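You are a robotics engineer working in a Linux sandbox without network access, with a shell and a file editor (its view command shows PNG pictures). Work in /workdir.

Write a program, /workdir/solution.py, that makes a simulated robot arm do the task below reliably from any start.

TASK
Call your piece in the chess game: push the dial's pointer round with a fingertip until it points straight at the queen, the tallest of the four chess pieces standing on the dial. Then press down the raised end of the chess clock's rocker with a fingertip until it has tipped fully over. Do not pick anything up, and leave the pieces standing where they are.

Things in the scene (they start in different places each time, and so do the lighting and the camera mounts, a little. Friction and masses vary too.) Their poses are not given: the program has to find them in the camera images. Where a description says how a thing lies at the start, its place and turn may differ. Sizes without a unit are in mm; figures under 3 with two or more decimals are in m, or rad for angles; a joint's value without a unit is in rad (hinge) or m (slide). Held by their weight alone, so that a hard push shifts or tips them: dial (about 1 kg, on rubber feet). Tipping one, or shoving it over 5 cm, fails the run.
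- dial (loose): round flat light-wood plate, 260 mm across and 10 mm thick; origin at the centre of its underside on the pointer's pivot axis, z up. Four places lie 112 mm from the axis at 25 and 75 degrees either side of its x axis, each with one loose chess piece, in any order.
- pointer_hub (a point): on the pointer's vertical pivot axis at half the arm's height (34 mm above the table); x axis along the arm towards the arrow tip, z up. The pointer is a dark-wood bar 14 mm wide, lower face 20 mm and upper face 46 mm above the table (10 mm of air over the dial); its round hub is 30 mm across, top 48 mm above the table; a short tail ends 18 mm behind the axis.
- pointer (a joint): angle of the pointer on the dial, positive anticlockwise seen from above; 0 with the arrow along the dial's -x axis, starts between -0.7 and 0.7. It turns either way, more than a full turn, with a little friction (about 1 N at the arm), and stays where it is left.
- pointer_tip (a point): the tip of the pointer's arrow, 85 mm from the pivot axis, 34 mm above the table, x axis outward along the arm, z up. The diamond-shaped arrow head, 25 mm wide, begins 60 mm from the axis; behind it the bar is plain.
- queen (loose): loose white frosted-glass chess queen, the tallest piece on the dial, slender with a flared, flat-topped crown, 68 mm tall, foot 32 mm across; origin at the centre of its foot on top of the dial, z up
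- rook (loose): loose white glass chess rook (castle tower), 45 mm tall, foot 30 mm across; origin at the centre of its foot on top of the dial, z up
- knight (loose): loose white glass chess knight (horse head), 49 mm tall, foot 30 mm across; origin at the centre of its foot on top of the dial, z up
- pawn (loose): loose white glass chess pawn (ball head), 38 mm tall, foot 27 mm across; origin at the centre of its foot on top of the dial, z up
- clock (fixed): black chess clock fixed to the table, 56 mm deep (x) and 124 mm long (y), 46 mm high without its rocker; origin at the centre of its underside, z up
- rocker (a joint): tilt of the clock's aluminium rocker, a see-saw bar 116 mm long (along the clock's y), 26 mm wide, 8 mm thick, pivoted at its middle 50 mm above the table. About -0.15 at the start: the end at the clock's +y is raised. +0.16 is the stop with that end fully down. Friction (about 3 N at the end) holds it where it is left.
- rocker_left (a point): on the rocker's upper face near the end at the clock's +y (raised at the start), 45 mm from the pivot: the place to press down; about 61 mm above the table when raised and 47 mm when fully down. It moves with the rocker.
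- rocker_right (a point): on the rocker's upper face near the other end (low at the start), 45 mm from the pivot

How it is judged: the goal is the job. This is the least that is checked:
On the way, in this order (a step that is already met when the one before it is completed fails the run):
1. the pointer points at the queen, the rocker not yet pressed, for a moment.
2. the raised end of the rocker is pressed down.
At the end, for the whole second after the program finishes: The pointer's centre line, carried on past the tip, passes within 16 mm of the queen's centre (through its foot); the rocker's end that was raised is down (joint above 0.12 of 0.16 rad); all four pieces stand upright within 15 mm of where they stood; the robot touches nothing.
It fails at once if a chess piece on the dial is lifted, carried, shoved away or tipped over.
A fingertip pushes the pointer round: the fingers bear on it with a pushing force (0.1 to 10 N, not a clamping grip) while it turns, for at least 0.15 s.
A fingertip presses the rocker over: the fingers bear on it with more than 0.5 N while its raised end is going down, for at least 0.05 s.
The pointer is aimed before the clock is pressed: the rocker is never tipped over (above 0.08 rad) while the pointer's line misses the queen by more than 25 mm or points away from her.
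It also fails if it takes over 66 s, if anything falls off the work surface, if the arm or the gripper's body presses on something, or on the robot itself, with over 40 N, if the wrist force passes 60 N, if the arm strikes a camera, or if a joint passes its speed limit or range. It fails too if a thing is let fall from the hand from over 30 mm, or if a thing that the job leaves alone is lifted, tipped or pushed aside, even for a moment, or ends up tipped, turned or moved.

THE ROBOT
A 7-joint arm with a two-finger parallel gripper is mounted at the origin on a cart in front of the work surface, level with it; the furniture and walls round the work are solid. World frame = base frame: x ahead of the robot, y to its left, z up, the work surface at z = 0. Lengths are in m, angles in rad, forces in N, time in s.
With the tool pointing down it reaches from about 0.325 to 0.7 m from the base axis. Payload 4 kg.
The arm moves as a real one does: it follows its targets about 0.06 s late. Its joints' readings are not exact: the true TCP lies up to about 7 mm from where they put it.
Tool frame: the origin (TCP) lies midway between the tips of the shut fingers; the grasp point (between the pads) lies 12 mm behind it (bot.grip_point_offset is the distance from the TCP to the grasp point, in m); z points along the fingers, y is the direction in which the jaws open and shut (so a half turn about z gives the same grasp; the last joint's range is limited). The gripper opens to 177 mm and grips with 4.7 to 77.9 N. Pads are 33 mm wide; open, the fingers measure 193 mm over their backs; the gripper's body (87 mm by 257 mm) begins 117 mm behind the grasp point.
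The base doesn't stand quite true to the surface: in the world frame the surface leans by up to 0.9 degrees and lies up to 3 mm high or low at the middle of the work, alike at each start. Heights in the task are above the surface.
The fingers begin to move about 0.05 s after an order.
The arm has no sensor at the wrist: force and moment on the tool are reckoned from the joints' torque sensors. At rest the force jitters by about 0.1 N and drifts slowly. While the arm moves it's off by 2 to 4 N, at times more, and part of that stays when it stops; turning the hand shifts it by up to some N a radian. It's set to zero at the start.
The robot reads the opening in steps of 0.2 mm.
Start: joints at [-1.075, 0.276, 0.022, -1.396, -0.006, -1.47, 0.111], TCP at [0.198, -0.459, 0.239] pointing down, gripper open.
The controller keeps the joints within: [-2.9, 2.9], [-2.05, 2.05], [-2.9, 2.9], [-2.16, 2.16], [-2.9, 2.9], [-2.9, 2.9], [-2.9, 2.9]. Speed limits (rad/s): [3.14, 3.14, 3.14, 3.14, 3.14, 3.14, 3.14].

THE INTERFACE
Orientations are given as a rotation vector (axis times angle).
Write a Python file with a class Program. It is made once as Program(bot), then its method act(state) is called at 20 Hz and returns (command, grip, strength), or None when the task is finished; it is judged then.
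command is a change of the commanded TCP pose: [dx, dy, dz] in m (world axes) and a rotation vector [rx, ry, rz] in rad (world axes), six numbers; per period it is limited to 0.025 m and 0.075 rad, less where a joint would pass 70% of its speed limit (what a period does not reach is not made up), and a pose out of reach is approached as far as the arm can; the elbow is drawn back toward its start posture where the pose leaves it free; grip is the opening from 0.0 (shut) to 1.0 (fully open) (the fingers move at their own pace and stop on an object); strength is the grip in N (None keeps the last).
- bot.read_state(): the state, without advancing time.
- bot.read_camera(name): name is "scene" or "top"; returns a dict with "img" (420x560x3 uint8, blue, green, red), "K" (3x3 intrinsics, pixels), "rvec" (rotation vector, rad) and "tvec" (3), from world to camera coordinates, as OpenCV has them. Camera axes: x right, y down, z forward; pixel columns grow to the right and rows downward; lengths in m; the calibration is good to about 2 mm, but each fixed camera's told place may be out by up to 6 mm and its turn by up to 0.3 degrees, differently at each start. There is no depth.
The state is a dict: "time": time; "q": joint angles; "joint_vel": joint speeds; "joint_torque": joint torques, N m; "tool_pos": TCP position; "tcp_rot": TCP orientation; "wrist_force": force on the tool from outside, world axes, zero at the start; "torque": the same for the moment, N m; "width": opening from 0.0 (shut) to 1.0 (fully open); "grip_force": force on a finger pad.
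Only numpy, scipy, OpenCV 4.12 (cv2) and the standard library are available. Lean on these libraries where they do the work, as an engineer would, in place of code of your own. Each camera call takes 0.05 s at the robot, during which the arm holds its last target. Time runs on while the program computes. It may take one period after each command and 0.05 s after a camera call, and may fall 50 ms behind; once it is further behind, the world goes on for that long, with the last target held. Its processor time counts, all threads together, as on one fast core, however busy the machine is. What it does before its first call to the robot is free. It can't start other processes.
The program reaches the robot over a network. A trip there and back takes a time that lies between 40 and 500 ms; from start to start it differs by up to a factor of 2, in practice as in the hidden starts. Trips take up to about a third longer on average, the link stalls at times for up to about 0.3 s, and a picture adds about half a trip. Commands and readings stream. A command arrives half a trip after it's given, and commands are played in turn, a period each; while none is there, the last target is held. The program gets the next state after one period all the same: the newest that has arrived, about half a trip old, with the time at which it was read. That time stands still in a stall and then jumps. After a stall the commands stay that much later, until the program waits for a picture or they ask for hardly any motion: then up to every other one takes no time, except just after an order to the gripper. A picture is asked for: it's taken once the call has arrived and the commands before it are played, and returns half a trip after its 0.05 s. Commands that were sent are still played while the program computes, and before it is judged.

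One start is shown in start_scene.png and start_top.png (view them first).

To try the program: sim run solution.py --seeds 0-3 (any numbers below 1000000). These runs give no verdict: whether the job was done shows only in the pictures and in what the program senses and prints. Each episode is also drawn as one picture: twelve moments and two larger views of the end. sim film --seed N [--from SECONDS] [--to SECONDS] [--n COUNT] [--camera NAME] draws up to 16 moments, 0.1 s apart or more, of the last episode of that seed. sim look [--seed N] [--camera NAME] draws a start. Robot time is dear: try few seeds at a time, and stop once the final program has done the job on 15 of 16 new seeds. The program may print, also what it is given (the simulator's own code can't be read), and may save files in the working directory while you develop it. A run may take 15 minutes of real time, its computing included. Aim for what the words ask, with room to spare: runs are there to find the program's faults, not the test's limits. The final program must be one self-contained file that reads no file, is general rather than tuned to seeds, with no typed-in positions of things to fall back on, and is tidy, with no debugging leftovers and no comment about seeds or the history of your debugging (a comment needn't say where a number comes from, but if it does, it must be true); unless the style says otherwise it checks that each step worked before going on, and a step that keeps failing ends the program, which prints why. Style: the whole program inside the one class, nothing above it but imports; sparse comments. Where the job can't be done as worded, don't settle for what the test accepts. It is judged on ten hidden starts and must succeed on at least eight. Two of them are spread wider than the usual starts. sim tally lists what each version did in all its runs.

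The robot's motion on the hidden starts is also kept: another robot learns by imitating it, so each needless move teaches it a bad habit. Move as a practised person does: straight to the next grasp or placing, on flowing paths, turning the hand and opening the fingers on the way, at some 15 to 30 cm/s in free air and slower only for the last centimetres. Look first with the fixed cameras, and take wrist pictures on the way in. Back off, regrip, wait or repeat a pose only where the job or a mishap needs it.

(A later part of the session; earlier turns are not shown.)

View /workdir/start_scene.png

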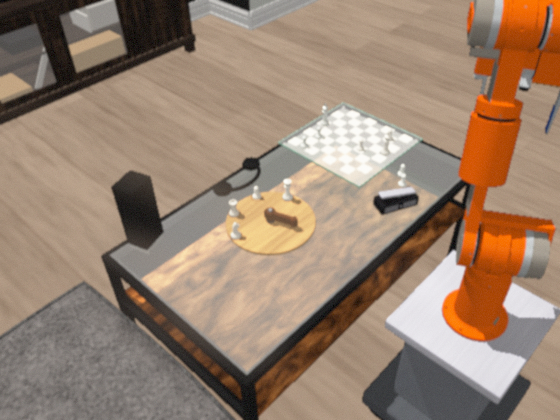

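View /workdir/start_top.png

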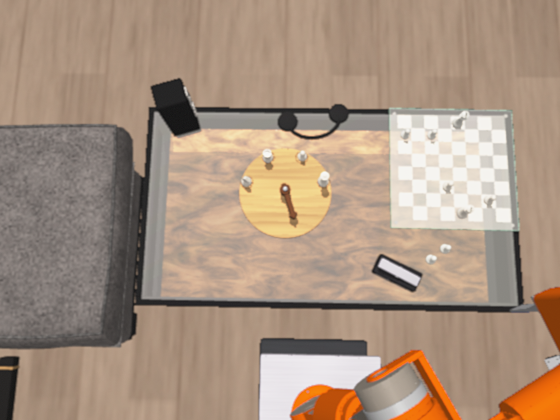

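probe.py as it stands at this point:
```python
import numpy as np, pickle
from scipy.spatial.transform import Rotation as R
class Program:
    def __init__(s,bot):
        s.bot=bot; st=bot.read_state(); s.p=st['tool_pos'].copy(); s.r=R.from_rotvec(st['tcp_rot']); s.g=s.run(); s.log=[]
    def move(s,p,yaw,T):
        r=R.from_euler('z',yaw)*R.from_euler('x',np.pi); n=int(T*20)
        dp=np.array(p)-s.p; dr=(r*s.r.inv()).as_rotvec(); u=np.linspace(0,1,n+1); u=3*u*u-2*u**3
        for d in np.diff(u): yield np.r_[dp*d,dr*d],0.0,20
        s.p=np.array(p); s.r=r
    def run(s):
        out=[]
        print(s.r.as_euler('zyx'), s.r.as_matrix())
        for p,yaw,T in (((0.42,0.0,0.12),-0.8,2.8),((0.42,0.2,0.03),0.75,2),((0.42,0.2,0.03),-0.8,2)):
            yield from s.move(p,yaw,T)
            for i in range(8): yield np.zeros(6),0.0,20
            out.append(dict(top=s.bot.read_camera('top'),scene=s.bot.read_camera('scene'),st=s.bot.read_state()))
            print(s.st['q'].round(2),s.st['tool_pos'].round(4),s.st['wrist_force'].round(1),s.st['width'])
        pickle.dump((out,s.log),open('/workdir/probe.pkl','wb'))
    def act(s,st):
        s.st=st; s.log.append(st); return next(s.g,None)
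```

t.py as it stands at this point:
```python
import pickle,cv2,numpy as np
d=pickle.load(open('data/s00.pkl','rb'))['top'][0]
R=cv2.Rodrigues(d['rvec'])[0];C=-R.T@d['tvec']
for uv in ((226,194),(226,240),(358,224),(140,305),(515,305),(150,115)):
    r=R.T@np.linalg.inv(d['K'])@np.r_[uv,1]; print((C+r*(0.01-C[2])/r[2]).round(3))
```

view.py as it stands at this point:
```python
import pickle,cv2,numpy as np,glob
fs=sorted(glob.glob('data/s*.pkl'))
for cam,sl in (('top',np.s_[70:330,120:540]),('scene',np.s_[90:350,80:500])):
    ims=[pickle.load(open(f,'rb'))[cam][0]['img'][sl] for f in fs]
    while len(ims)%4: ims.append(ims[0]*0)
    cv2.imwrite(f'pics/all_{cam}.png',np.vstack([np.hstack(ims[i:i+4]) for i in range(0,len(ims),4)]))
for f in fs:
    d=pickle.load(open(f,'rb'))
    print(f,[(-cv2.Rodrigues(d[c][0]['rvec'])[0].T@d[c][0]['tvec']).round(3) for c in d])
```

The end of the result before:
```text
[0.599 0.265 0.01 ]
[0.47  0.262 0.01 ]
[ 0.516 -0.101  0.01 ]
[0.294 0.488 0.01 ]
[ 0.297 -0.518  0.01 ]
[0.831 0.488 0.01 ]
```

```bash
cd /workdir; sim run probe.py --seeds 0; cat > t.py <<'E'
import pickle,cv2,numpy as np
out,log=pickle.load(open('probe.pkl','rb'))
rows=[]
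for o in out:
    v=o['scene'];uv=cv2.projectPoints(o['st']['tool_pos'][None],v['rvec'],v['tvec'],v['K'],None)[0].ravel()
    x,y=uv.astype(int)
    z=cv2.resize(v['img'][y-70:y+14,x-56:x+56],None,fx=5,fy=5,interpolation=cv2.INTER_CUBIC)
    cv2.circle(z,(int((uv[0]-x+56.5)*5),int((uv[1]-y+70.5)*5)),3,(0,0,255),-1)
    rows.append(np.hstack([o['top']['img'],v['img'],z]))
cv2.imwrite('pics/probe.png',np.vstack(rows))
for s in log[::4]: print(round(s['time'],2),s['tool_pos'].round(4),s['wrist_force'].round(1),round(s['width'],2))
E
python3 t.py; ls pics
```

View /workdir/pics/probe.png

```text
seed 0: ran (10.96 s)
  peaks (forces smoothed over 0.04 s; joint_speed as a share of its limit): {'wrist_N': 1.44, 'joint_speed': 0.34}
  printed:
    [ 1.16447403e+00 -1.86801969e-04 -3.13503154e+00] [[ 3.95233730e-01 -9.18580570e-01 -1.86801968e-04]
     [-9.18560330e-01 -3.95226356e-01  6.56106422e-03]
     [-6.10069517e-03 -2.42156501e-03 -9.99978459e-01]]
    [-0.11  0.13  0.27 -1.9  -0.05 -1.12  0.98] [ 0.419  -0.0023  0.1237] [-0.5  0.3 -3.1] 0.0020744081172491546
    [ 0.32  0.32  0.3  -1.92 -0.12 -0.9  -0.07] [0.4199 0.1984 0.0336] [-6.1 -1.8 -3.7] 0.0020744081172491546
    [ 0.66  0.4  -0.12 -1.83  0.05 -0.92  1.32] [0.4188 0.2004 0.0333] [-3.8 -1.1 -1.5] 0.0020744081172491546
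seed 0 drawn, picture: /workdir/pics/film_26_0.png
1 run
0.0 [ 0.1989 -0.458   0.2349] [0. 0. 0.] 1.0
0.12 [ 0.1988 -0.4579  0.2347] [-0.3 -0.8 -1.4] 1.0
0.32 [ 0.2015 -0.4525  0.2343] [-2.2 -1.7 -0.4] 0.83
0.53 [ 0.2084 -0.438   0.2323] [-1.  -1.3 -0.9] 0.6
0.72 [ 0.2187 -0.4116  0.2262] [-0.6  0.1 -1.6] 0.37
0.93 [ 0.2389 -0.3736  0.2169] [-1.6 -0.7 -2. ] 0.14
1.13 [ 0.2589 -0.3318  0.2065] [-1.4  1.  -2.5] 0.0
1.33 [ 0.2813 -0.2857  0.1951] [-2.  -0.2 -1.1] 0.0
1.52 [ 0.3035 -0.2397  0.1835] [-1.8 -0.5 -0.1] 0.0
1.73 [ 0.3279 -0.1897  0.1709] [-0.   0.4 -2. ] 0.0
1.93 [ 0.3512 -0.1421  0.16  ] [-1.9  1.  -0.2] 0.0
2.13 [ 0.3727 -0.0977  0.1496] [-1.3  1.5 -2.5] 0.0
2.33 [ 0.39   -0.0586  0.1393] [-1.5  0.9 -3. ] 0.0
2.52 [ 0.4021 -0.0301  0.1311] [-2.3  0.4  0.1] 0.0
2.73 [ 0.4136 -0.0081  0.126 ] [-2.1 -0.3 -2.5] 0.0
2.93 [ 0.4184 -0.0007  0.1237] [-0.8  1.  -1.6] 0.0
3.12 [ 0.419  -0.0023  0.1237] [-0.5  0.3 -3.1] 0.0
3.88 [ 0.4189 -0.0017  0.1236] [-2.5 -0.6 -1.9] 0.0
4.08 [0.4195 0.0048 0.122 ] [-2.8  0.  -1.5] 0.0
4.28 [0.4201 0.0199 0.1155] [-3.4 -0.2 -2.2] 0.0
4.47 [0.4197 0.0412 0.106 ] [-3.8  0.4 -1.4] 0.0
4.68 [0.4196 0.0682 0.0937] [-4.2 -2.4 -1.1] 0.0
4.88 [0.4197 0.0978 0.0804] [-4.3 -1.  -0.7] 0.0
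5.08 [0.4197 0.1262 0.0675] [-6.3 -4.3 -0.5] 0.0
5.28 [0.4189 0.1544 0.0542] [-5.3 -3.3 -2.2] 0.0
5.48 [0.4168 0.176  0.0428] [-5.1 -4.1 -3. ] 0.0
5.68 [0.4164 0.1929 0.0358] [-6.6 -6.2 -2.4] 0.0
5.88 [0.4168 0.2031 0.0334] [-5.7 -3.2 -1.3] 0.0
6.08 [0.4199 0.1984 0.0336] [-6.1 -1.8 -3.7] 0.0
6.83 [0.4187 0.1989 0.0336] [-6.2 -2.9 -1.4] 0.0
7.03 [0.4189 0.1989 0.0336] [-5.4 -5.4 -3.3] 0.0
7.22 [0.4182 0.201  0.0335] [-4.9 -4.4 -2.1] 0.0
7.43 [0.4177 0.2025 0.0335] [-4.3 -5.1 -2.3] 0.0
7.63 [0.4182 0.2028 0.0335] [-5.9 -1.1 -2.1] 0.0
7.83 [0.4187 0.2032 0.0334] [-4.6 -0.8 -0.1] 0.0
8.03 [0.4187 0.2032 0.0334] [-4.3  0.3 -1.6] 0.0
8.23 [0.4187 0.2032 0.0333] [-4.9 -2.  -0.3] 0.0
8.42 [0.4187 0.2032 0.0333] [-4.5 -0.2 -1. ] 0.0
8.63 [0.4187 0.2032 0.0333] [-3.6 -0.7 -2.1] 0.0
8.83 [0.4184 0.2022 0.0334] [-2.4  1.  -1.6] 0.0
9.03 [0.4188 0.2004 0.0333] [-3.8 -1.1 -1.5] 0.0
all_scene.png
all_top.png
film_26_0.png
look_1.png
probe.png
z1.png
z2.png
z3.png
z4.png
```

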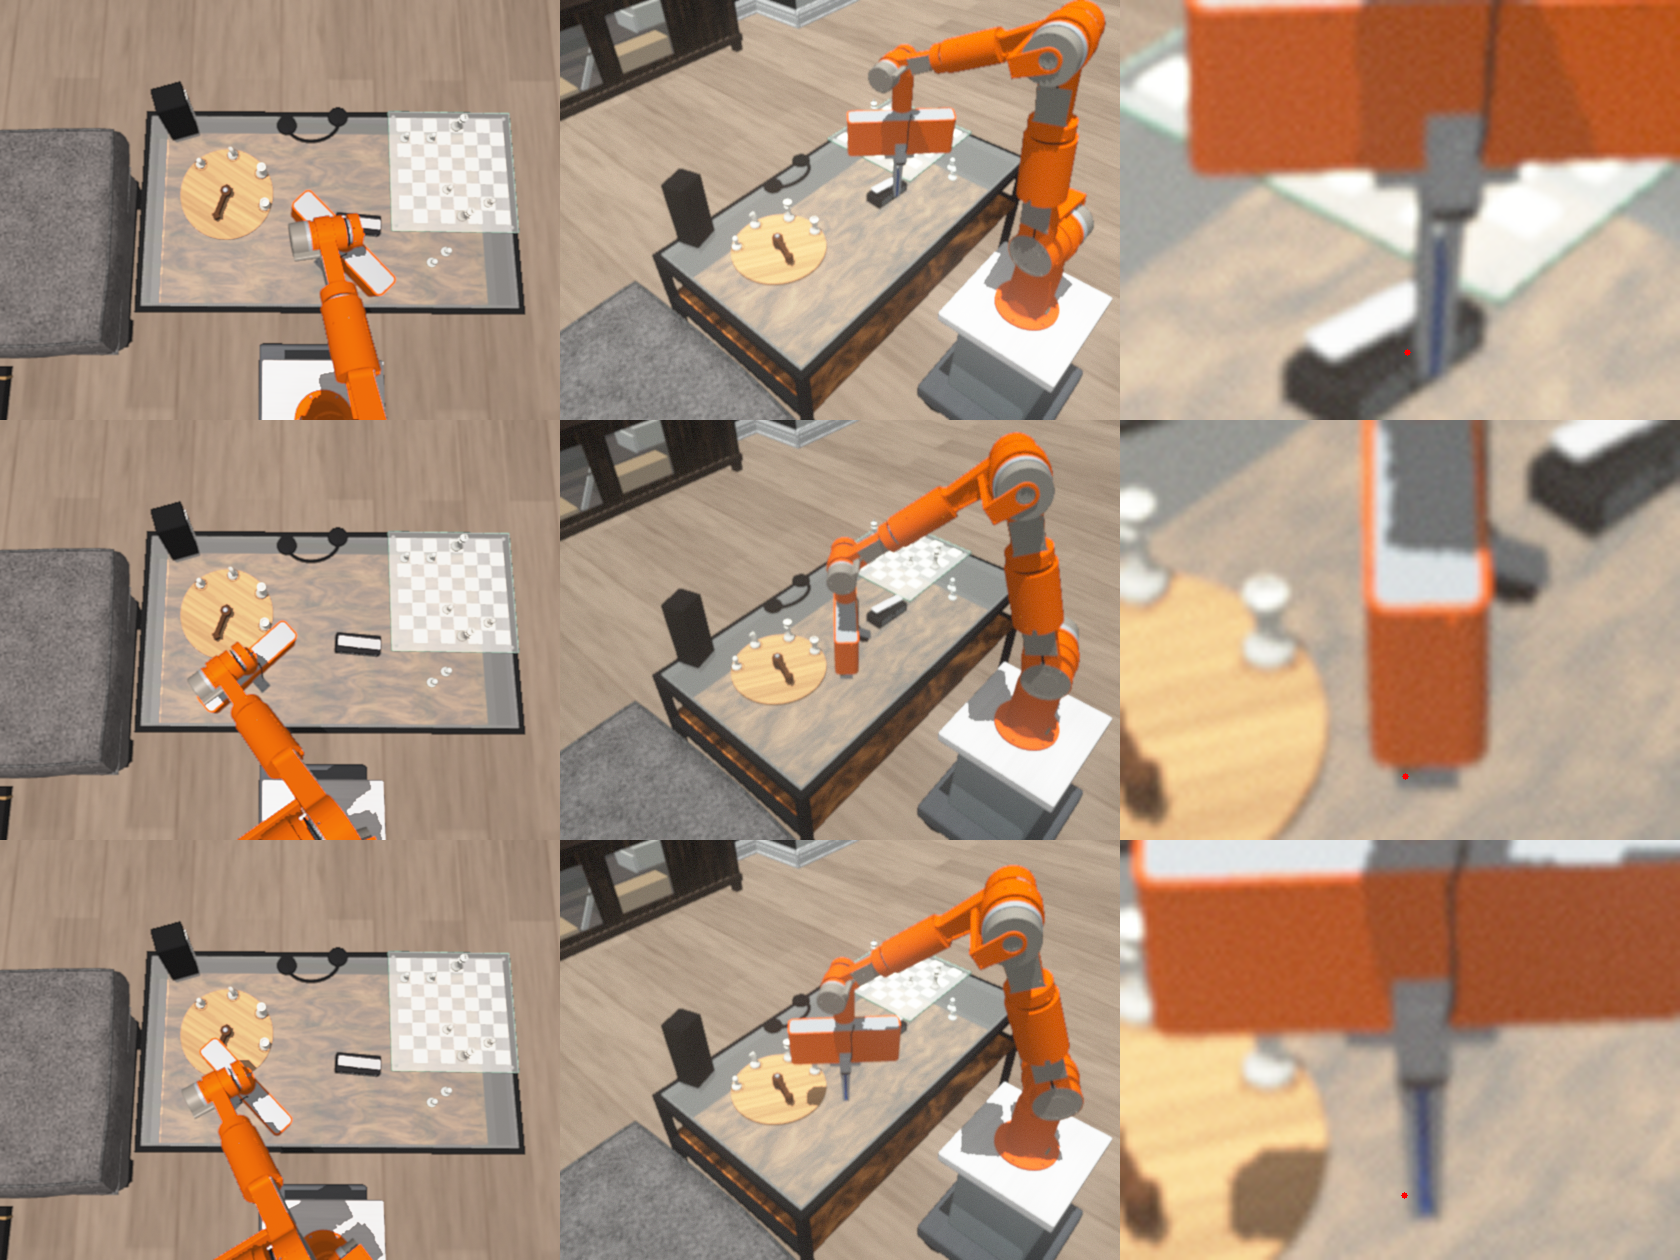

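```bash
cd /workdir; cat > t.py <<'E'
import pickle,cv2,numpy as np
d=pickle.load(open('data/s03.pkl','rb'))
a=cv2.resize(d['top'][0]['img'][70:160,130:220],None,fx=8,fy=8,interpolation=cv2.INTER_CUBIC)
b=cv2.resize(d['scene'][0]['img'][155:245,95:185],None,fx=8,fy=8,interpolation=cv2.INTER_CUBIC)
im=np.hstack([a,b]); cv2.imwrite('pics/t.png',((im/255.)**.5*255).astype('u1'))
E
python3 t.py
```

View /workdir/pics/t.png

View /workdir/pics/film_26_0.png

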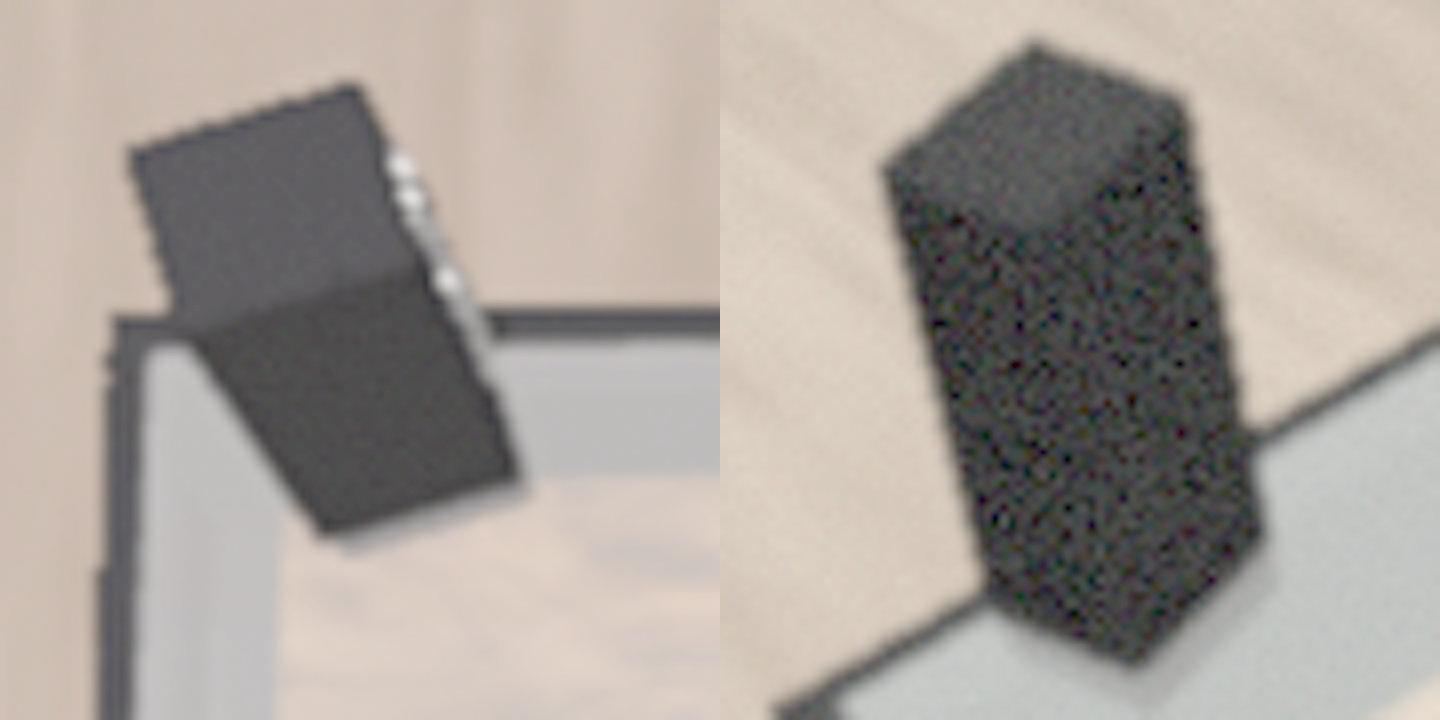

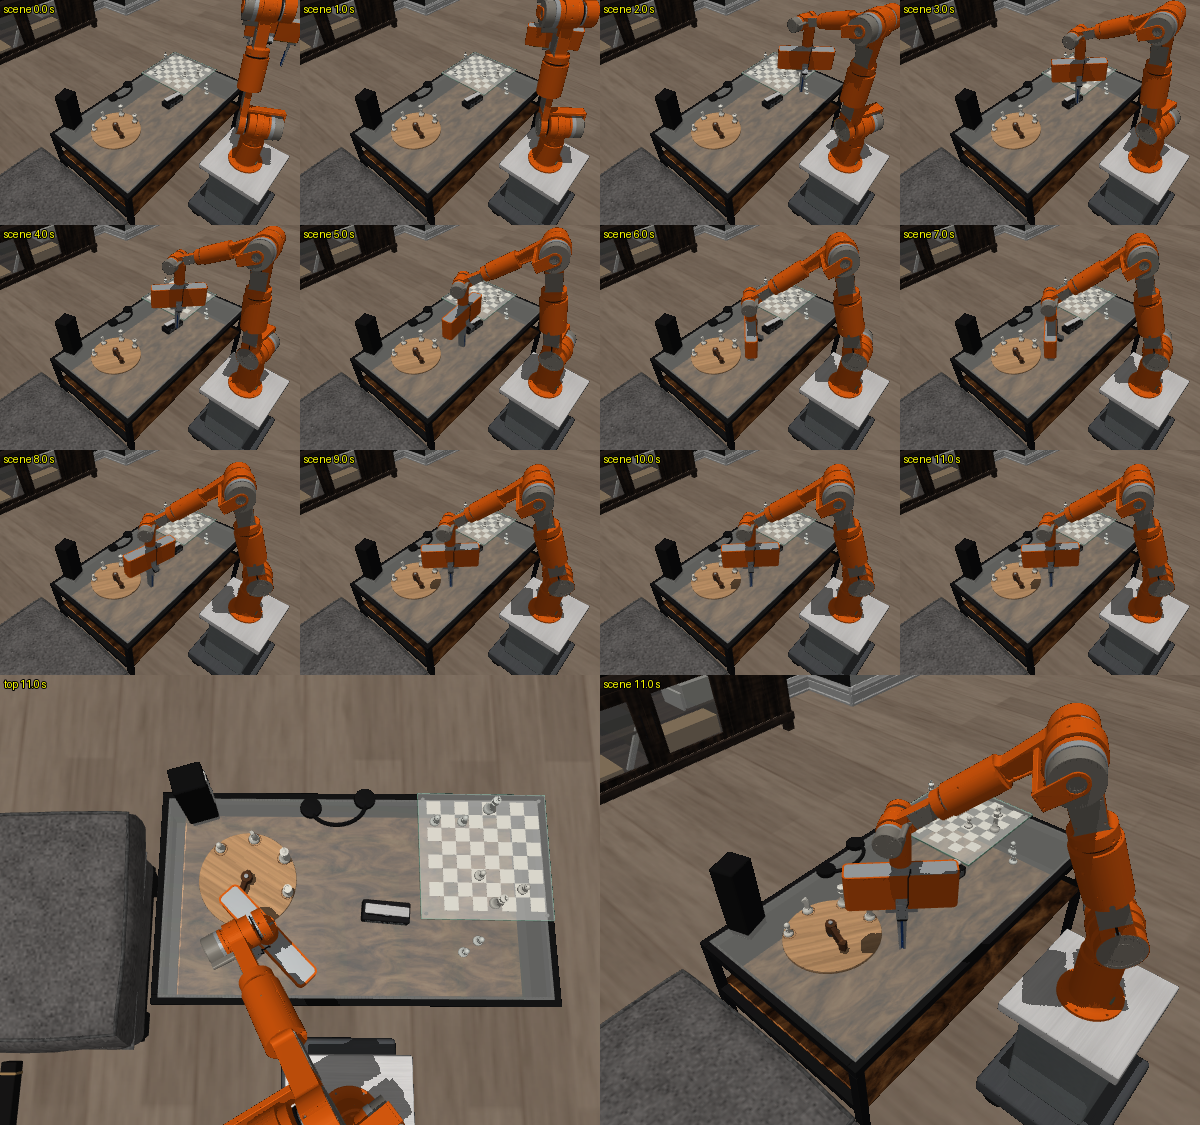

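```bash
cd /workdir; cat > t.py <<'E'
import pickle,cv2,numpy as np
d=pickle.load(open('data/s03.pkl','rb'))
def P(v): return v['K']@np.c_[cv2.Rodrigues(v['rvec'])[0],v['tvec']]
T=lambda x,y:np.array([130+x/8-.5,70+y/8-.5]); S=lambda x,y:np.array([95+(x-720)/8-.5,155+y/8-.5])
for a,b in (((128,150),(880,168)),((358,82),(1035,38)),((425,265),(1188,100)),((187,338),(1035,235)),((325,540),(1135,670)),((522,478),(1268,540))):
    X=cv2.triangulatePoints(P(d['top'][0]),P(d['scene'][0]),T(*a),S(*b)).ravel();print((X[:3]/X[3]).round(3))
# pointer / shadow colours
for s in (0,6,10,11):
    d=pickle.load(open('data/s%02d.pkl'%s,'rb'))
rows=[]
top=[(106,124),(108,156),(132,138),(124,162),(108,150),(94,136),(147,129),(129,116),(130,135),(131,124),(150,143),(169,160),(121,118),(116,134)]
sc=[(138,158),(192,170),(174,152),(192,168),(168,160),(156,173),(193,142),(171,147),(178,150),(157,155),(204,139),(218,137),(152,147),(162,160)]
for s in (0,1,2,6,10,11):
    d=pickle.load(open('data/s%02d.pkl'%s,'rb')); row=[]
    for cam,(x,y),o in (('top',top[s],(120,80)),('scene',sc[s],(86,90))):
        x+=o[0];y+=o[1]; im=d[cam][0]['img'][y-28:y+28,x-28:x+28].astype('f4')
        pl=np.median(im.reshape(-1,3),0); n=im/pl
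        fs=[im,np.dstack([n[...,1]*255]*3),np.dstack([(n[...,2]-n[...,1])*800+60]*3)]
        row+= [cv2.resize(np.clip(f,0,255).astype('u1'),None,fx=5,fy=5,interpolation=cv2.INTER_NEAREST) for f in fs]
    rows.append(np.hstack(row))
cv2.imwrite('pics/t.png',np.vstack(rows))
E
python3 t.py
```

View /workdir/pics/t.png

```text
[0.813 0.438 0.213]
[0.834 0.366 0.215]
[0.776 0.346 0.211]
[0.754 0.419 0.21 ]
[0.753 0.417 0.016]
[0.775 0.346 0.016]
```

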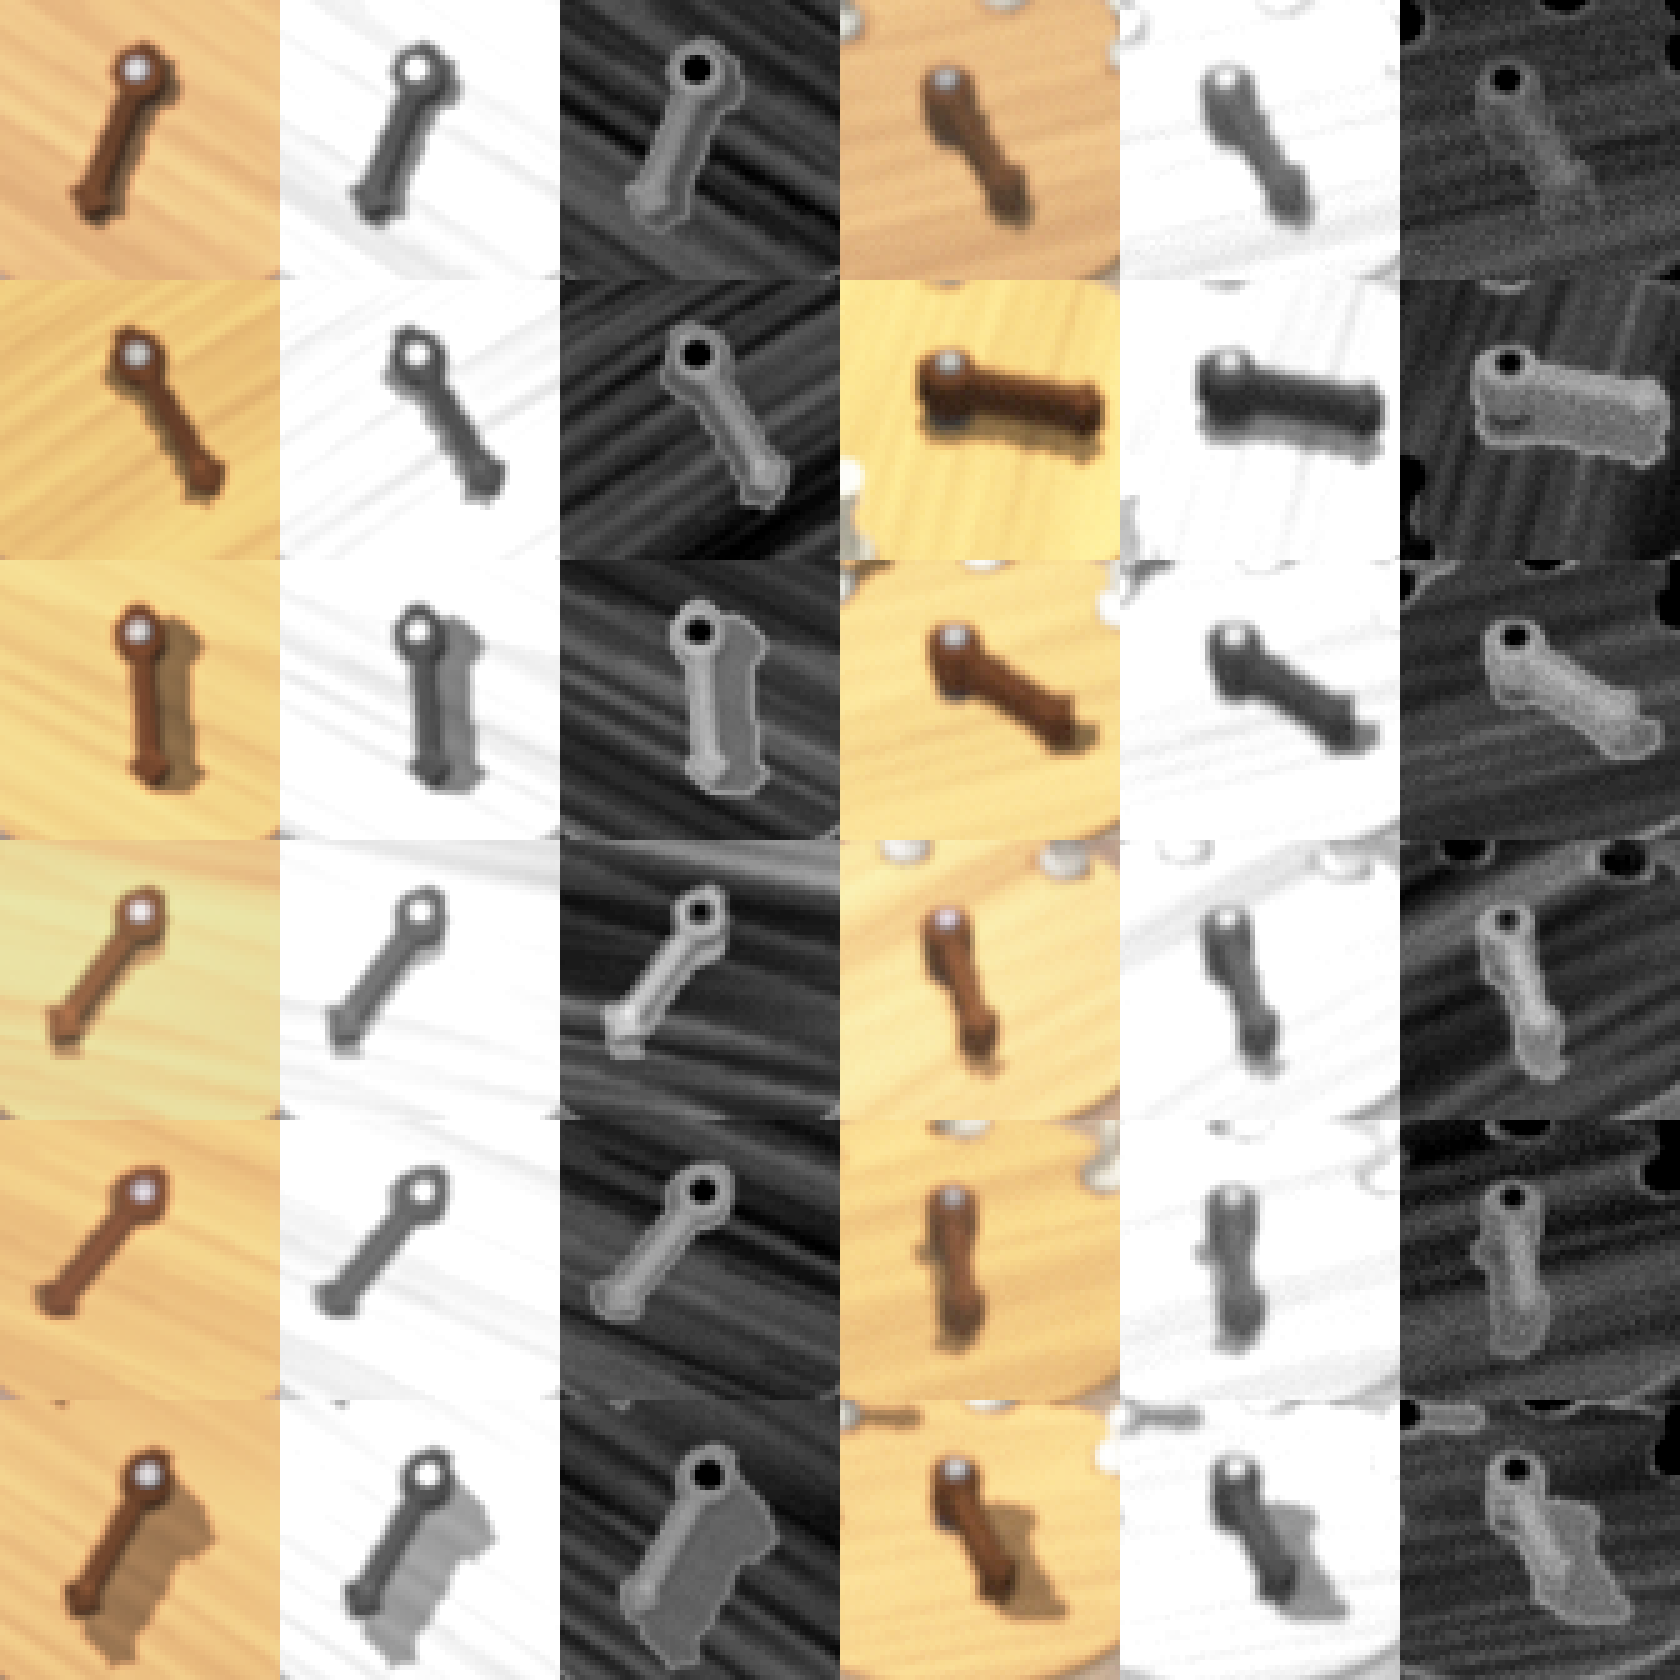

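```bash
cd /workdir; cat > solution.py <<'E'
import cv2
import numpy as np
from scipy.ndimage import gaussian_filter1d, map_coordinates
from scipy.optimize import brentq, minimize
from scipy.spatial.transform import Rotation, Slerp


class Program:
    """Push the dial's pointer round to the queen, then press the clock's rocker."""

    class Failure(Exception):
        pass

    PERIOD = 0.05

    DIAL_RADIUS, DIAL_TOP, HUB_CAP = 0.130, 0.010, 0.049
    PLACE_RADIUS, PLACES = 0.112, np.radians([-75, -25, 25, 75])
    CROWN_RADIUS, CROWN_TOP = 0.011, 0.078
    POINTER_LEVELS = (0.020, 0.046)
    BAR = np.array([[-18, -7], [66, -7], [66, 7], [-18, 7]]) / 1000
    ARROW = np.array([[60, 0], [72.5, -12.5], [85, 0], [72.5, 12.5]]) / 1000
    ROCKER_HALF, ROCKER_PIVOT = (0.013, 0.058, 0.004), 0.050
    ROCKER_UP, ROCKER_DOWN = 0.061, 0.047
    FINGER_HALF = (0.0165, 0.007)

    PUSH_RADIUS, PUSH_HEIGHT, TRAVEL_HEIGHT = 0.050, 0.028, 0.120
    PRESS_ARM, PRESS_FORCE = 0.042, 10.0
    FAST, DESCENT, PUSH, CREEP = 0.28, 0.14, 0.09, 0.03
    AIM_GOOD, AIM_LIMIT = np.radians(2.5), np.radians(5.0)

    def __init__(self, bot):
        cv2.setNumThreads(1)
        self.bot = bot
        self.shift = {"top": np.zeros(3), "scene": np.zeros(3)}
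        self.steps = self.job()

    def act(self, state):
        self.state = state
        try:
            command = next(self.steps, None)
        except self.Failure as reason:
            print("Giving up:", reason)
            return None
        return None if command is None else (command, 0.0, 20.0)

    # ---- the job

    def job(self):
        self.pos = np.array(self.state["tool_pos"])
        self.rot = Rotation.from_rotvec(self.state["tcp_rot"])
        self.survey()
        for _ in range(3):
            yield from self.aim_pointer()
            yield from self.go_to_rocker()
            self.pointer = self.find_pointer(self.look("scene"))
            if abs(self.wrap(self.queen - self.pointer)) < self.AIM_LIMIT:
                break
        else:
            raise self.Failure("the pointer keeps missing the queen")
        for attempt in range(3):
            yield from self.press_rocker(self.PRESS_FORCE + 4 * attempt)
            if self.rocker_tilt(self.look("scene")) > 0.11:
                print("Done: the pointer is on the queen and the rocker is down.")
                return
            yield from self.go_to_rocker()
        raise self.Failure("the rocker does not tip fully over")

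    def aim_pointer(self):
        turn = self.wrap(self.queen - self.pointer)
        way, goal = np.sign(turn), self.pointer + turn
        hand = self.pushing_hand()
        self.outline = self.finger_outline(hand)

        # Stop short at first: the cameras and the arm disagree by up to a centimetre or so.
        start = self.bearing_for(self.pointer, way) - way * 0.45
        bearing = self.bearing_for(goal - way * 0.33, way)
        bearing = start + way * max(way * (bearing - start), 0.1)
        entry = self.on_circle(start)
        yield from self.move(self.travel_to(entry) + [(entry, self.DESCENT)]
                             + self.arc(start, bearing, self.PUSH), hand)

        for _ in range(6):
            yield from self.settle()
            seen = self.find_pointer(self.look("scene"), near=goal)
            left = way * (goal - seen)
            if left < self.AIM_GOOD:
                break
            step = self.bearing_for(goal - way * 0.01, way) - self.bearing_for(seen, way)
            step = way * min(way * step, 0.6)
            yield from self.move(self.arc(bearing, bearing + step, self.CREEP))
            bearing += step
        self.exit = [(self.on_circle(bearing - way * 0.2) + [0, 0, 0.012], self.PUSH)]

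    def go_to_rocker(self):
        spot = self.clock + self.PRESS_ARM * self.heading(self.clock_yaw + np.pi / 2)
        spot[2] = self.ROCKER_UP + 0.018
        yield from self.move(self.travel_to(spot) + [(spot, self.DESCENT)],
                             self.hand_down(self.clock_yaw))

    def press_rocker(self, force):
        yield from self.settle()
        rest = self.state["wrist_force"][2]
        sag = self.pos[2] - self.state["tool_pos"][2]
        for _ in range(120):
            height = self.state["tool_pos"][2]
            if self.state["wrist_force"][2] - rest > force or self.pos[2] < self.ROCKER_DOWN - 0.02:
                break
            # The target never runs far ahead of the last reading, however late that is.
            lowest = min(height + sag - 0.006, self.ROCKER_UP + 0.004)
            drop = np.clip(self.pos[2] - lowest, 0, self.CREEP * self.PERIOD)
            yield self.command(self.pos - [0, 0, drop], self.rot)
        yield from self.move([(np.r_[self.pos[:2], self.TRAVEL_HEIGHT + 0.02], 0.2)])

    # ---- motion

    def command(self, pos, rot):
        change = np.r_[pos - self.pos, (rot * self.rot.inv()).as_rotvec()]
        self.pos, self.rot = pos, rot
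        return change

    def move(self, legs, rot=None):
        """Flow through (point, speed) legs; the hand turns during the fast ones."""
        points = np.array([self.pos] + [point for point, _ in legs])
        speeds = np.array([speed for _, speed in legs])
        spans = np.linalg.norm(np.diff(points, axis=0), axis=1) / speeds + 1e-6
        rot = self.rot if rot is None else rot
        turning = spans * np.where(speeds >= self.FAST, 1.0, 1e-6)
        needed = (rot * self.rot.inv()).magnitude() / 1.2
        spans += turning / turning.sum() * max(0.0, needed - turning.sum())
        knots = np.c_[points, np.r_[0, np.cumsum(turning)] / turning.sum()]
        times = np.r_[0, np.cumsum(spans)]
        ticks = np.arange(-4, np.ceil(times[-1] / self.PERIOD) + 6) * self.PERIOD
        path = np.array([np.interp(ticks, times, column) for column in knots.T]).T
        path = gaussian_filter1d(path, 2.2, axis=0, mode="nearest", radius=5)
        turn = Slerp([0, 1], Rotation.concatenate([self.rot, rot]))
        for row in path:
            yield self.command(row[:3], turn(np.clip(row[3], 0, 1)))

    def settle(self):
        for _ in range(3):
            yield np.zeros(6)

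    def travel_to(self, target):
        """Legs that clear the pieces and swing round the base to a point above the target."""
        legs, self.exit = self.exit, []
        origin = legs[-1][0] if legs else self.pos
        if origin[2] < self.TRAVEL_HEIGHT:
            origin = np.r_[origin[:2], self.TRAVEL_HEIGHT]
            legs.append((origin, 0.2))
        ends = [(np.hypot(*p[:2]), np.arctan2(p[1], p[0]), z)
                for p, z in ((origin, origin[2]), (target, self.TRAVEL_HEIGHT))]
        return legs + [(reach * self.heading(angle) + [0, 0, z], self.FAST)
                       for reach, angle, z in np.linspace(*ends, 12)[1:]]

    def arc(self, start, end, speed):
        return [(self.on_circle(a), speed) for a in np.linspace(start, end, 40)[1:]]

    def on_circle(self, bearing):
        return self.hub + self.PUSH_RADIUS * self.heading(bearing) + [0, 0, self.PUSH_HEIGHT]

    def hand_down(self, yaw):
        now = np.arctan2(*self.rot.apply([1, 0, 0])[1::-1])
        yaw = now + self.wrap(2 * (yaw - now)) / 2
        return Rotation.from_euler("xz", [np.pi, yaw])

    def pushing_hand(self):
        """Broadside to the scene camera, so that the pointer stays in sight. At a distant dial
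        the hand leans back, for reach and to keep its body from things behind the dial."""
        sight = self.hub - self.eye
        hand = self.hand_down(np.arctan2(sight[1], sight[0]))
        lean = np.clip(2 * (np.linalg.norm(self.hub) - 0.5), 0, 0.3)
        lean *= -np.sign(hand.apply([0, 1, 0]) @ self.hub)
        return hand * Rotation.from_euler("x", lean)

    def finger_outline(self, hand):
        """Plan view of the part of the fingers that is level with the pointer."""
        x, y = self.FINGER_HALF
        depth = self.POINTER_LEVELS[1] - self.PUSH_HEIGHT
        corners = hand.apply([[i * x, j * y, -k * depth]
                              for i in (-1, 1) for j in (-1, 1) for k in (0, 1)])
        hull = cv2.convexHull(corners[:, :2].astype(np.float32))[:, 0]
        return np.linspace(hull, np.roll(hull, 1, axis=0), 16).reshape(-1, 2)

    def bearing_for(self, angle, way):
        """Bearing from the hub at which the fingers touch the side of a pointer at this angle."""
        def overlap(bearing):
            points = self.outline + self.PUSH_RADIUS * self.heading(bearing)[:2]
            along = points @ self.heading(angle)[:2]
            across = points @ self.heading(angle + np.pi / 2)[:2]
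            half_width = np.maximum(self.BAR[2, 1], np.interp(along, *self.ARROW[[0, 3, 2]].T))
            return np.max(way * across + half_width)
        return brentq(overlap, angle - way * 1.2, angle, xtol=1e-4)

    # ---- vision

    def look(self, name):
        shot = self.bot.read_camera(name)
        rotation = cv2.Rodrigues(np.asarray(shot["rvec"], float))[0]
        blue, green, red = cv2.split(shot["img"].astype(np.float32))
        return dict(name=name, blue=blue, green=green, red=red, eye=-rotation.T @ shot["tvec"],
                    matrix=shot["K"] @ np.c_[rotation, shot["tvec"]])

    def project(self, view, points):
        points = points + self.shift[view["name"]]
        pixels = points @ view["matrix"][:, :3].T + view["matrix"][:, 3]
        return pixels[..., :2] / pixels[..., 2:]

    def sample(self, view, image, points):
        pixels = self.project(view, points)
        return map_coordinates(image, [pixels[..., 1], pixels[..., 0]], order=1, mode="nearest")

    def survey(self):
        self.exit = []
        for attempt in range(3):
            top, scene = self.look("top"), self.look("scene")
            try:
                self.find_dial(top, scene)
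                self.find_queen(top, scene)
                self.pointer = self.find_pointer(top)
                self.find_clock(top, scene)
                self.eye = scene["eye"]
                return
            except self.Failure:
                if attempt == 2:
                    raise

    def match(self, view, image, plane, templates, method):
        """Best score, place and template index in the view rectified onto a grid of points."""
        flat = self.sample(view, image, plane)
        found = []
        for index, template in enumerate(templates):
            _, score, _, (column, row) = cv2.minMaxLoc(cv2.matchTemplate(flat, template, method))
            half = len(template) // 2
            found.append((score, plane[row + half, column + half] * [1, 1, 0], index))
        return max(found, key=lambda item: item[0])

    def find_dial(self, top, scene):
        """Find the hub in both views and shift the cameras so that they agree on it."""
        self.shift = {name: np.zeros(3) for name in self.shift}
        radius = np.linalg.norm(self.grid([0, 0, 0], 0.148, 0.004), axis=2)
        disc = (radius < self.DIAL_RADIUS).astype(np.float32)
        hubs, plane = [], self.workspace(self.DIAL_TOP)
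        for view in (top, scene):
            score, centre, _ = self.match(view, view["green"] - view["blue"], plane, [disc],
                                          cv2.TM_CCOEFF_NORMED)
            self.dbg.append(score)
            if score < 0.5:
                raise self.Failure(f"no dial in the {view['name']} picture")
            plane = self.grid(centre + [0, 0, self.DIAL_TOP], 0.19, 0.004)
            for _ in range(3):
                cap = self.grid(centre + [0, 0, self.HUB_CAP], 0.01, 0.001).reshape(-1, 3)
                cap = cap[np.linalg.norm(cap[:, :2] - centre[:2], axis=1) < 0.0101]
                grey = self.sample(view, 2 * view["blue"] - view["red"], cap)
                weights = np.maximum(grey - (grey.max() + grey.min()) / 2, 0)
                centre = np.average(cap, axis=0, weights=weights) * [1, 1, 0]
            hubs.append(centre)
        self.hub = np.average(hubs, axis=0, weights=[2, 1])
        self.shift = {"top": hubs[0] - self.hub, "scene": hubs[1] - self.hub}

    def find_queen(self, top, scene):
        """The queen is the piece that shows a bright crown at her height in both views."""
        def patch(view, image, centres, radii):
            ring = self.heading(np.linspace(0, 2 * np.pi, 12, endpoint=False))
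            offsets = np.concatenate([radius * ring for radius in radii])
            return self.sample(view, image, centres[..., None, :] + offsets)

        def crown(view, centres):
            inside = patch(view, view["blue"], centres, (0.004, 0.008))
            outside = patch(view, view["blue"], centres, (self.CROWN_RADIUS + 0.006,))
            return inside.mean(-1) - inside.std(-1) - outside.mean(-1)

        def places(angles, height):
            return self.hub + self.PLACE_RADIUS * self.heading(angles) + [0, 0, height]

        angles = np.radians(np.arange(360))[:, None] + self.PLACES
        white = patch(top, 2 * top["blue"] - top["red"], places(angles, 0.02), (0.004, 0.01))
        angles = angles[np.argmax(white.mean((1, 2)))]
        candidates = np.array([self.grid(p, 0.005, 0.001).reshape(-1, 3)
                               for p in places(angles, self.CROWN_TOP)])
        from_top, from_scene = crown(top, candidates), crown(scene, candidates)
        scores = (from_scene + 0.5 * from_top).max(axis=1)
        second, best = np.argsort(scores)[-2:]
        self.dbg += [scores, from_scene.max(1), angles]
        if scores[best] - scores[second] < 10:
            raise self.Failure("no piece stands out as the queen")
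        offset = candidates[best, np.argmax(from_top[best] + from_scene[best])] - self.hub
        self.queen = np.arctan2(offset[1], offset[0])
        self.dbg.append(offset)

    def find_pointer(self, view, near=None):
        """Angle at which the pointer's silhouette best covers the dark wood on the dial."""
        rim = self.hub + 0.095 * self.heading(np.linspace(0, 2 * np.pi, 24))
        zone = np.concatenate([self.project(view, rim + [0, 0, z]) for z in self.POINTER_LEVELS])
        left, upper, width, height = cv2.boundingRect(zone.astype(np.float32))
        blue, green, red = (view[c][upper:upper + height, left:left + width]
                            for c in ("blue", "green", "red"))

        def silhouette(outlines, angle):
            mask = np.zeros((4 * height, 4 * width), np.uint8)
            axes = self.heading(angle + np.array([0, np.pi / 2]))
            for outline in outlines:
                prism = [self.hub + outline @ axes + [0, 0, z] for z in self.POINTER_LEVELS]
                pixels = self.project(view, np.concatenate(prism)) - [left, upper]
                hull = cv2.convexHull(np.int32(16 * (4 * pixels + 1.5)))
                cv2.fillConvexPoly(mask, hull, 255, shift=4)
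            return cv2.resize(mask, (width, height), interpolation=cv2.INTER_AREA) / 255

        circle = self.heading(np.linspace(0, 2 * np.pi, 24))[:, :2]
        usable = (silhouette([0.09 * circle], 0) > 0.5) & (silhouette([0.02 * circle], 0) < 0.5)
        # Grey things (fingers, pieces) hide the pointer; shadows are lighter than it.
        grey = cv2.blur(red - blue - 0.12 * red, (2, 2)) < 0
        usable &= cv2.dilate(grey.astype(np.uint8), np.ones((3, 3), np.uint8)) == 0
        wood, plate = np.percentile(green[usable], [2, 85])
        dark = np.clip(1.5 - 3 * (green[usable] - wood) / (plate - wood), 0, 1)

        def fit(angle):
            model = silhouette([self.BAR, self.ARROW], angle)[usable]
            return model @ dark / np.sqrt((model @ model + 1) * (dark @ dark))

        angles = np.radians(np.arange(0, 360, 8))
        angles = max(angles, key=fit) + np.radians(np.arange(-8, 8.1, 0.5))
        scores = gaussian_filter1d([fit(angle) for angle in angles], 2, mode="nearest")
        self.dbg.append(scores.max()); self.last = (usable, dark, silhouette([self.BAR, self.ARROW], angles[np.argmax(scores)]), left, upper)
        if scores.max() < 0.4:
            raise self.Failure("the pointer cannot be seen")
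        angle = angles[np.argmax(scores)]
        return angle if near is None else near + self.wrap(angle - near)

    def find_clock(self, top, scene):
        yaws = np.radians(np.arange(-90, 90, 10))
        cells, templates = self.grid([0, 0, 0], 0.064, 0.004), []
        for yaw in yaws:
            across, along = (np.abs(cells @ self.heading(a)) for a in (yaw, yaw + np.pi / 2))
            bar = (along < self.ROCKER_HALF[1]) & (across < self.ROCKER_HALF[0])
            case = (along < self.ROCKER_HALF[1]) & (across < 2 * self.ROCKER_HALF[0]) & ~bar
            templates.append(np.float32(bar / bar.sum() - case / case.sum()))
        score, centre, index = self.match(top, top["green"], self.workspace(self.ROCKER_PIVOT),
                                          templates, cv2.TM_CCORR)
        self.dbg.append(score)
        if score < 70:
            raise self.Failure("no clock in the top picture")
        pose = self.fit_rocker(top, np.r_[centre[:2], yaws[index], 0], [0, 1, 2])[1]
        self.clock, self.clock_yaw = np.r_[pose[:2], 0], pose[2]
        tilt = self.rocker_tilt(scene)
        self.dbg.append(tilt)
        if abs(tilt) < 0.06:
            raise self.Failure("cannot tell which end of the rocker is raised")
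        if tilt > 0:
            self.clock_yaw += np.pi

    def rocker_tilt(self, scene):
        fits = [self.fit_rocker(scene, np.r_[self.clock[:2], self.clock_yaw, tilt], [0, 1, 3])
                for tilt in (-0.15, 0.15)]
        self.fits = fits
        return max(fits, key=lambda item: item[0])[1][3]

    def fit_rocker(self, view, pose, free):
        """Refine the free entries of (x, y, yaw, tilt) on the edges of the rocker's bright face."""
        x, y, z = self.ROCKER_HALF

        def border(margin):
            corners = np.array([[i * (x + margin), j * (y + margin), z]
                                for i, j in ((-1, -1), (1, -1), (1, 1), (-1, 1))])
            return np.concatenate([np.linspace(corners[k - 1], corners[k], count + 2)[1:-1]
                                   for k, count in enumerate((16, 6, 16, 6))])

        borders = np.array([border(-0.003), border(0.003)])
        units = np.eye(4)[free] * [0.004, 0.004, 0.06, 0.06]

        def cost(change):
            cx, cy, yaw, tilt = pose + change @ units
            frame = Rotation.from_euler("xz", [-tilt, yaw]).as_matrix()
            inner, outer = self.sample(view, view["green"],
                                       borders @ frame.T + [cx, cy, self.ROCKER_PIVOT])
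            return np.mean(outer - inner)

        best = minimize(cost, np.zeros(3), method="Nelder-Mead", options=dict(
            initial_simplex=np.r_[np.zeros((1, 3)), np.eye(3)], xatol=0.05, fatol=0.1))
        return -best.fun, pose + best.x @ units

    # ---- geometry

    @classmethod
    def workspace(cls, height):
        """Level grid of points over the half of the arm's reach that lies ahead of it."""
        return cls.grid([0.55, 0, height], 0.6, 0.004)[65:-65]

    @staticmethod
    def grid(centre, half, step):
        ticks = np.arange(-round(half / step), round(half / step) + 1) * step
        x, y = np.meshgrid(ticks, ticks, indexing="ij")
        return np.dstack([x, y, np.zeros_like(x)]) + centre

    @staticmethod
    def heading(angle):
        return np.stack([np.cos(angle), np.sin(angle), np.zeros_like(angle, float)], axis=-1)

    @staticmethod
    def wrap(angle):
        return (angle + np.pi) % (2 * np.pi) - np.pi
E
cat > off.py <<'E'
import pickle,glob,time,numpy as np,cv2,sys
from solution import Program
np.set_printoptions(precision=3,suppress=True,linewidth=200)
class Bot:
    def __init__(s,d): s.d=d
    def read_camera(s,n): return s.d[n][0]
for f in sorted(glob.glob('data/s*.pkl')):
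    p=Program(Bot(pickle.load(open(f,'rb')))); p.dbg=[]
    t=time.process_time()
    try: p.survey()
    except p.Failure as e: print(f,e,p.dbg[:7]); continue
    t=time.process_time()-t
    ps=p.find_pointer(p.look('scene')); d=p.dbg
    print(f[6:8],'t%.2f'%t,p.hub[:2],(p.shift['scene']-p.shift['top'])[:2]*1000,'dial %.2f %.2f'%(d[0],d[1]),d[2].round(),d[3].round(),'q %.1f dq %.1f r %.0f'%(np.degrees(p.queen),np.degrees(p.wrap(p.queen-d[4][np.argmax(d[2])])),1000*np.hypot(*d[5][:2])),
      'ptr %.1f %.1f (%.2f %.2f)'%(np.degrees(p.pointer),np.degrees(ps-p.pointer),d[6],d[9]),'clk',p.clock[:2],'%.2f s%.0f tilt %.3f'%(p.clock_yaw,d[7],d[8]),((max(p.fits,key=lambda a:a[0])[1][:2]-p.clock[:2])*1000).round())
E
python3 off.py
```

```text
00 t0.05 [0.598 0.266] [-14.582   1.66 ] dial 0.83 0.83 [29. 75. -1.  5.] [-1. 45. -2. -0.] q -59.0 dq -3.0 r 112 ptr 164.0 -4.0 (0.93 0.89) clk [ 0.509 -0.095] -0.11 s134 tilt -0.111 [-2.  5.]
01 t0.05 [0.483 0.239] [ 4.394 -1.196] dial 0.84 0.75 [  1.  31.  -4. 117.] [-0. -3.  2. 91.] q 107.0 dq 2.0 r 113 ptr 207.0 -4.5 (0.95 0.93) clk [ 0.479 -0.032] 0.21 s136 tilt -0.113 [-2.  4.]
02 t0.05 [0.546 0.185] [-12.066  11.562] dial 0.85 0.82 [ 14.  23. 100.   8.] [19.  0. 65.  6.] q -1.0 dq -0.0 r 107 ptr 187.0 -4.0 (0.75 0.87) clk [ 0.556 -0.054] -0.03 s132 tilt -0.099 [-3.  6.]
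03 t0.04 [0.478 0.205] [4.345 4.612] dial 0.87 0.82 [32. 97. -4. 31.] [ 24.  76.  -2. -11.] q -18.5 dq 0.5 r 109 ptr 170.5 -4.0 (0.95 0.92) clk [ 0.533 -0.013] 0.20 s121 tilt -0.084 [-3.  2.]
04 t0.05 [0.545 0.238] [4.627 1.174] dial 0.86 0.83 [ 16.  -5. 114.  29.] [-1. -2. 97. -9.] q -3.1 dq 0.9 r 109 ptr 166.5 -4.0 (0.96 0.91) clk [ 0.445 -0.042] 0.41 s141 tilt -0.079 [ 1. -1.]
05 t0.04 [0.567 0.287] [5.506 3.333] dial 0.87 0.84 [113.  -6.  24.  -4.] [77.  0. -0.  7.] q -90.6 dq -2.6 r 110 ptr 195.5 -4.5 (0.94 0.92) clk [ 0.399 -0.146] -0.22 s134 tilt -0.082 [ 2. -4.]
06 t0.04 [0.568 0.132] [7.401 2.061] dial 0.84 0.79 [ 25.  -5. 110.  -0.] [ 3. -1. 96. 12.] q 17.5 dq 0.5 r 109 ptr 148.5 -3.0 (0.95 0.89) clk [ 0.571 -0.094] -0.11 s110 tilt -0.096 [-3.  3.]
07 t0.04 [0.599 0.164] [-10.841   3.327] dial 0.88 0.86 [  3.  42. -39. 115.] [ -2.   9. -29.  75.] q 59.2 dq 3.2 r 113 ptr 171.5 -6.0 (0.94 0.91) clk [ 0.442 -0.031] 0.27 s130 tilt -0.096 [-1.  4.]
08 t0.04 [0.577 0.173] [10.053 -1.85 ] dial 0.89 0.85 [-11. 126.  -5.  32.] [-2. 90.  0. -3.] q -5.2 dq 0.8 r 108 ptr 190.5 -5.5 (0.96 0.93) clk [ 0.444 -0.067] 0.33 s143 tilt -0.085 [-2.  1.]
09 t0.04 [0.588 0.206] [-11.224   4.527] dial 0.83 0.79 [119.   7.  12.  16.] [86.  9. -1. 11.] q -57.3 dq -1.3 r 107 ptr 234.5 -3.5 (0.94 0.89) clk [ 0.507 -0.05 ] 0.31 s137 tilt -0.098 [-2.  3.]
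10 t0.04 [0.535 0.109] [0.336 0.727] dial 0.85 0.80 [11. 97. -8. 31.] [ 2. 63. -1.  3.] q -48.7 dq 1.3 r 108 ptr 139.0 -0.5 (0.95 0.90) clk [ 0.44  -0.158] -0.37 s132 tilt -0.103 [-3.  1.]
11 t0.05 [0.502 0.078] [2.88  1.093] dial 0.82 0.72 [ 6. 95. 29. -0.] [12. 64.  0.  6.] q -57.9 dq -1.9 r 108 ptr 154.5 0.5 (0.82 0.91) clk [ 0.445 -0.144] -0.61 s116 tilt -0.060 [-2.  3.]
12 t0.04 [0.607 0.208] [ 1.149 -6.237] dial 0.82 0.79 [113.  -1.  -8.  12.] [78.  9. -2. -3.] q -98.8 dq -0.8 r 108 ptr 191.0 -4.0 (0.96 0.91) clk [ 0.544 -0.073] 0.37 s141 tilt -0.084 [-0.  0.]
13 t0.05 [0.549 0.232] [-5.815 -3.474] dial 0.89 0.81 [ 33. -13. 103.  -0.] [-3. -4. 86.  3.] q 10.6 dq 1.6 r 112 ptr 202.0 -6.5 (0.95 0.93) clk [ 0.476 -0.048] -0.59 s120 tilt -0.084 [-3.  3.]
```

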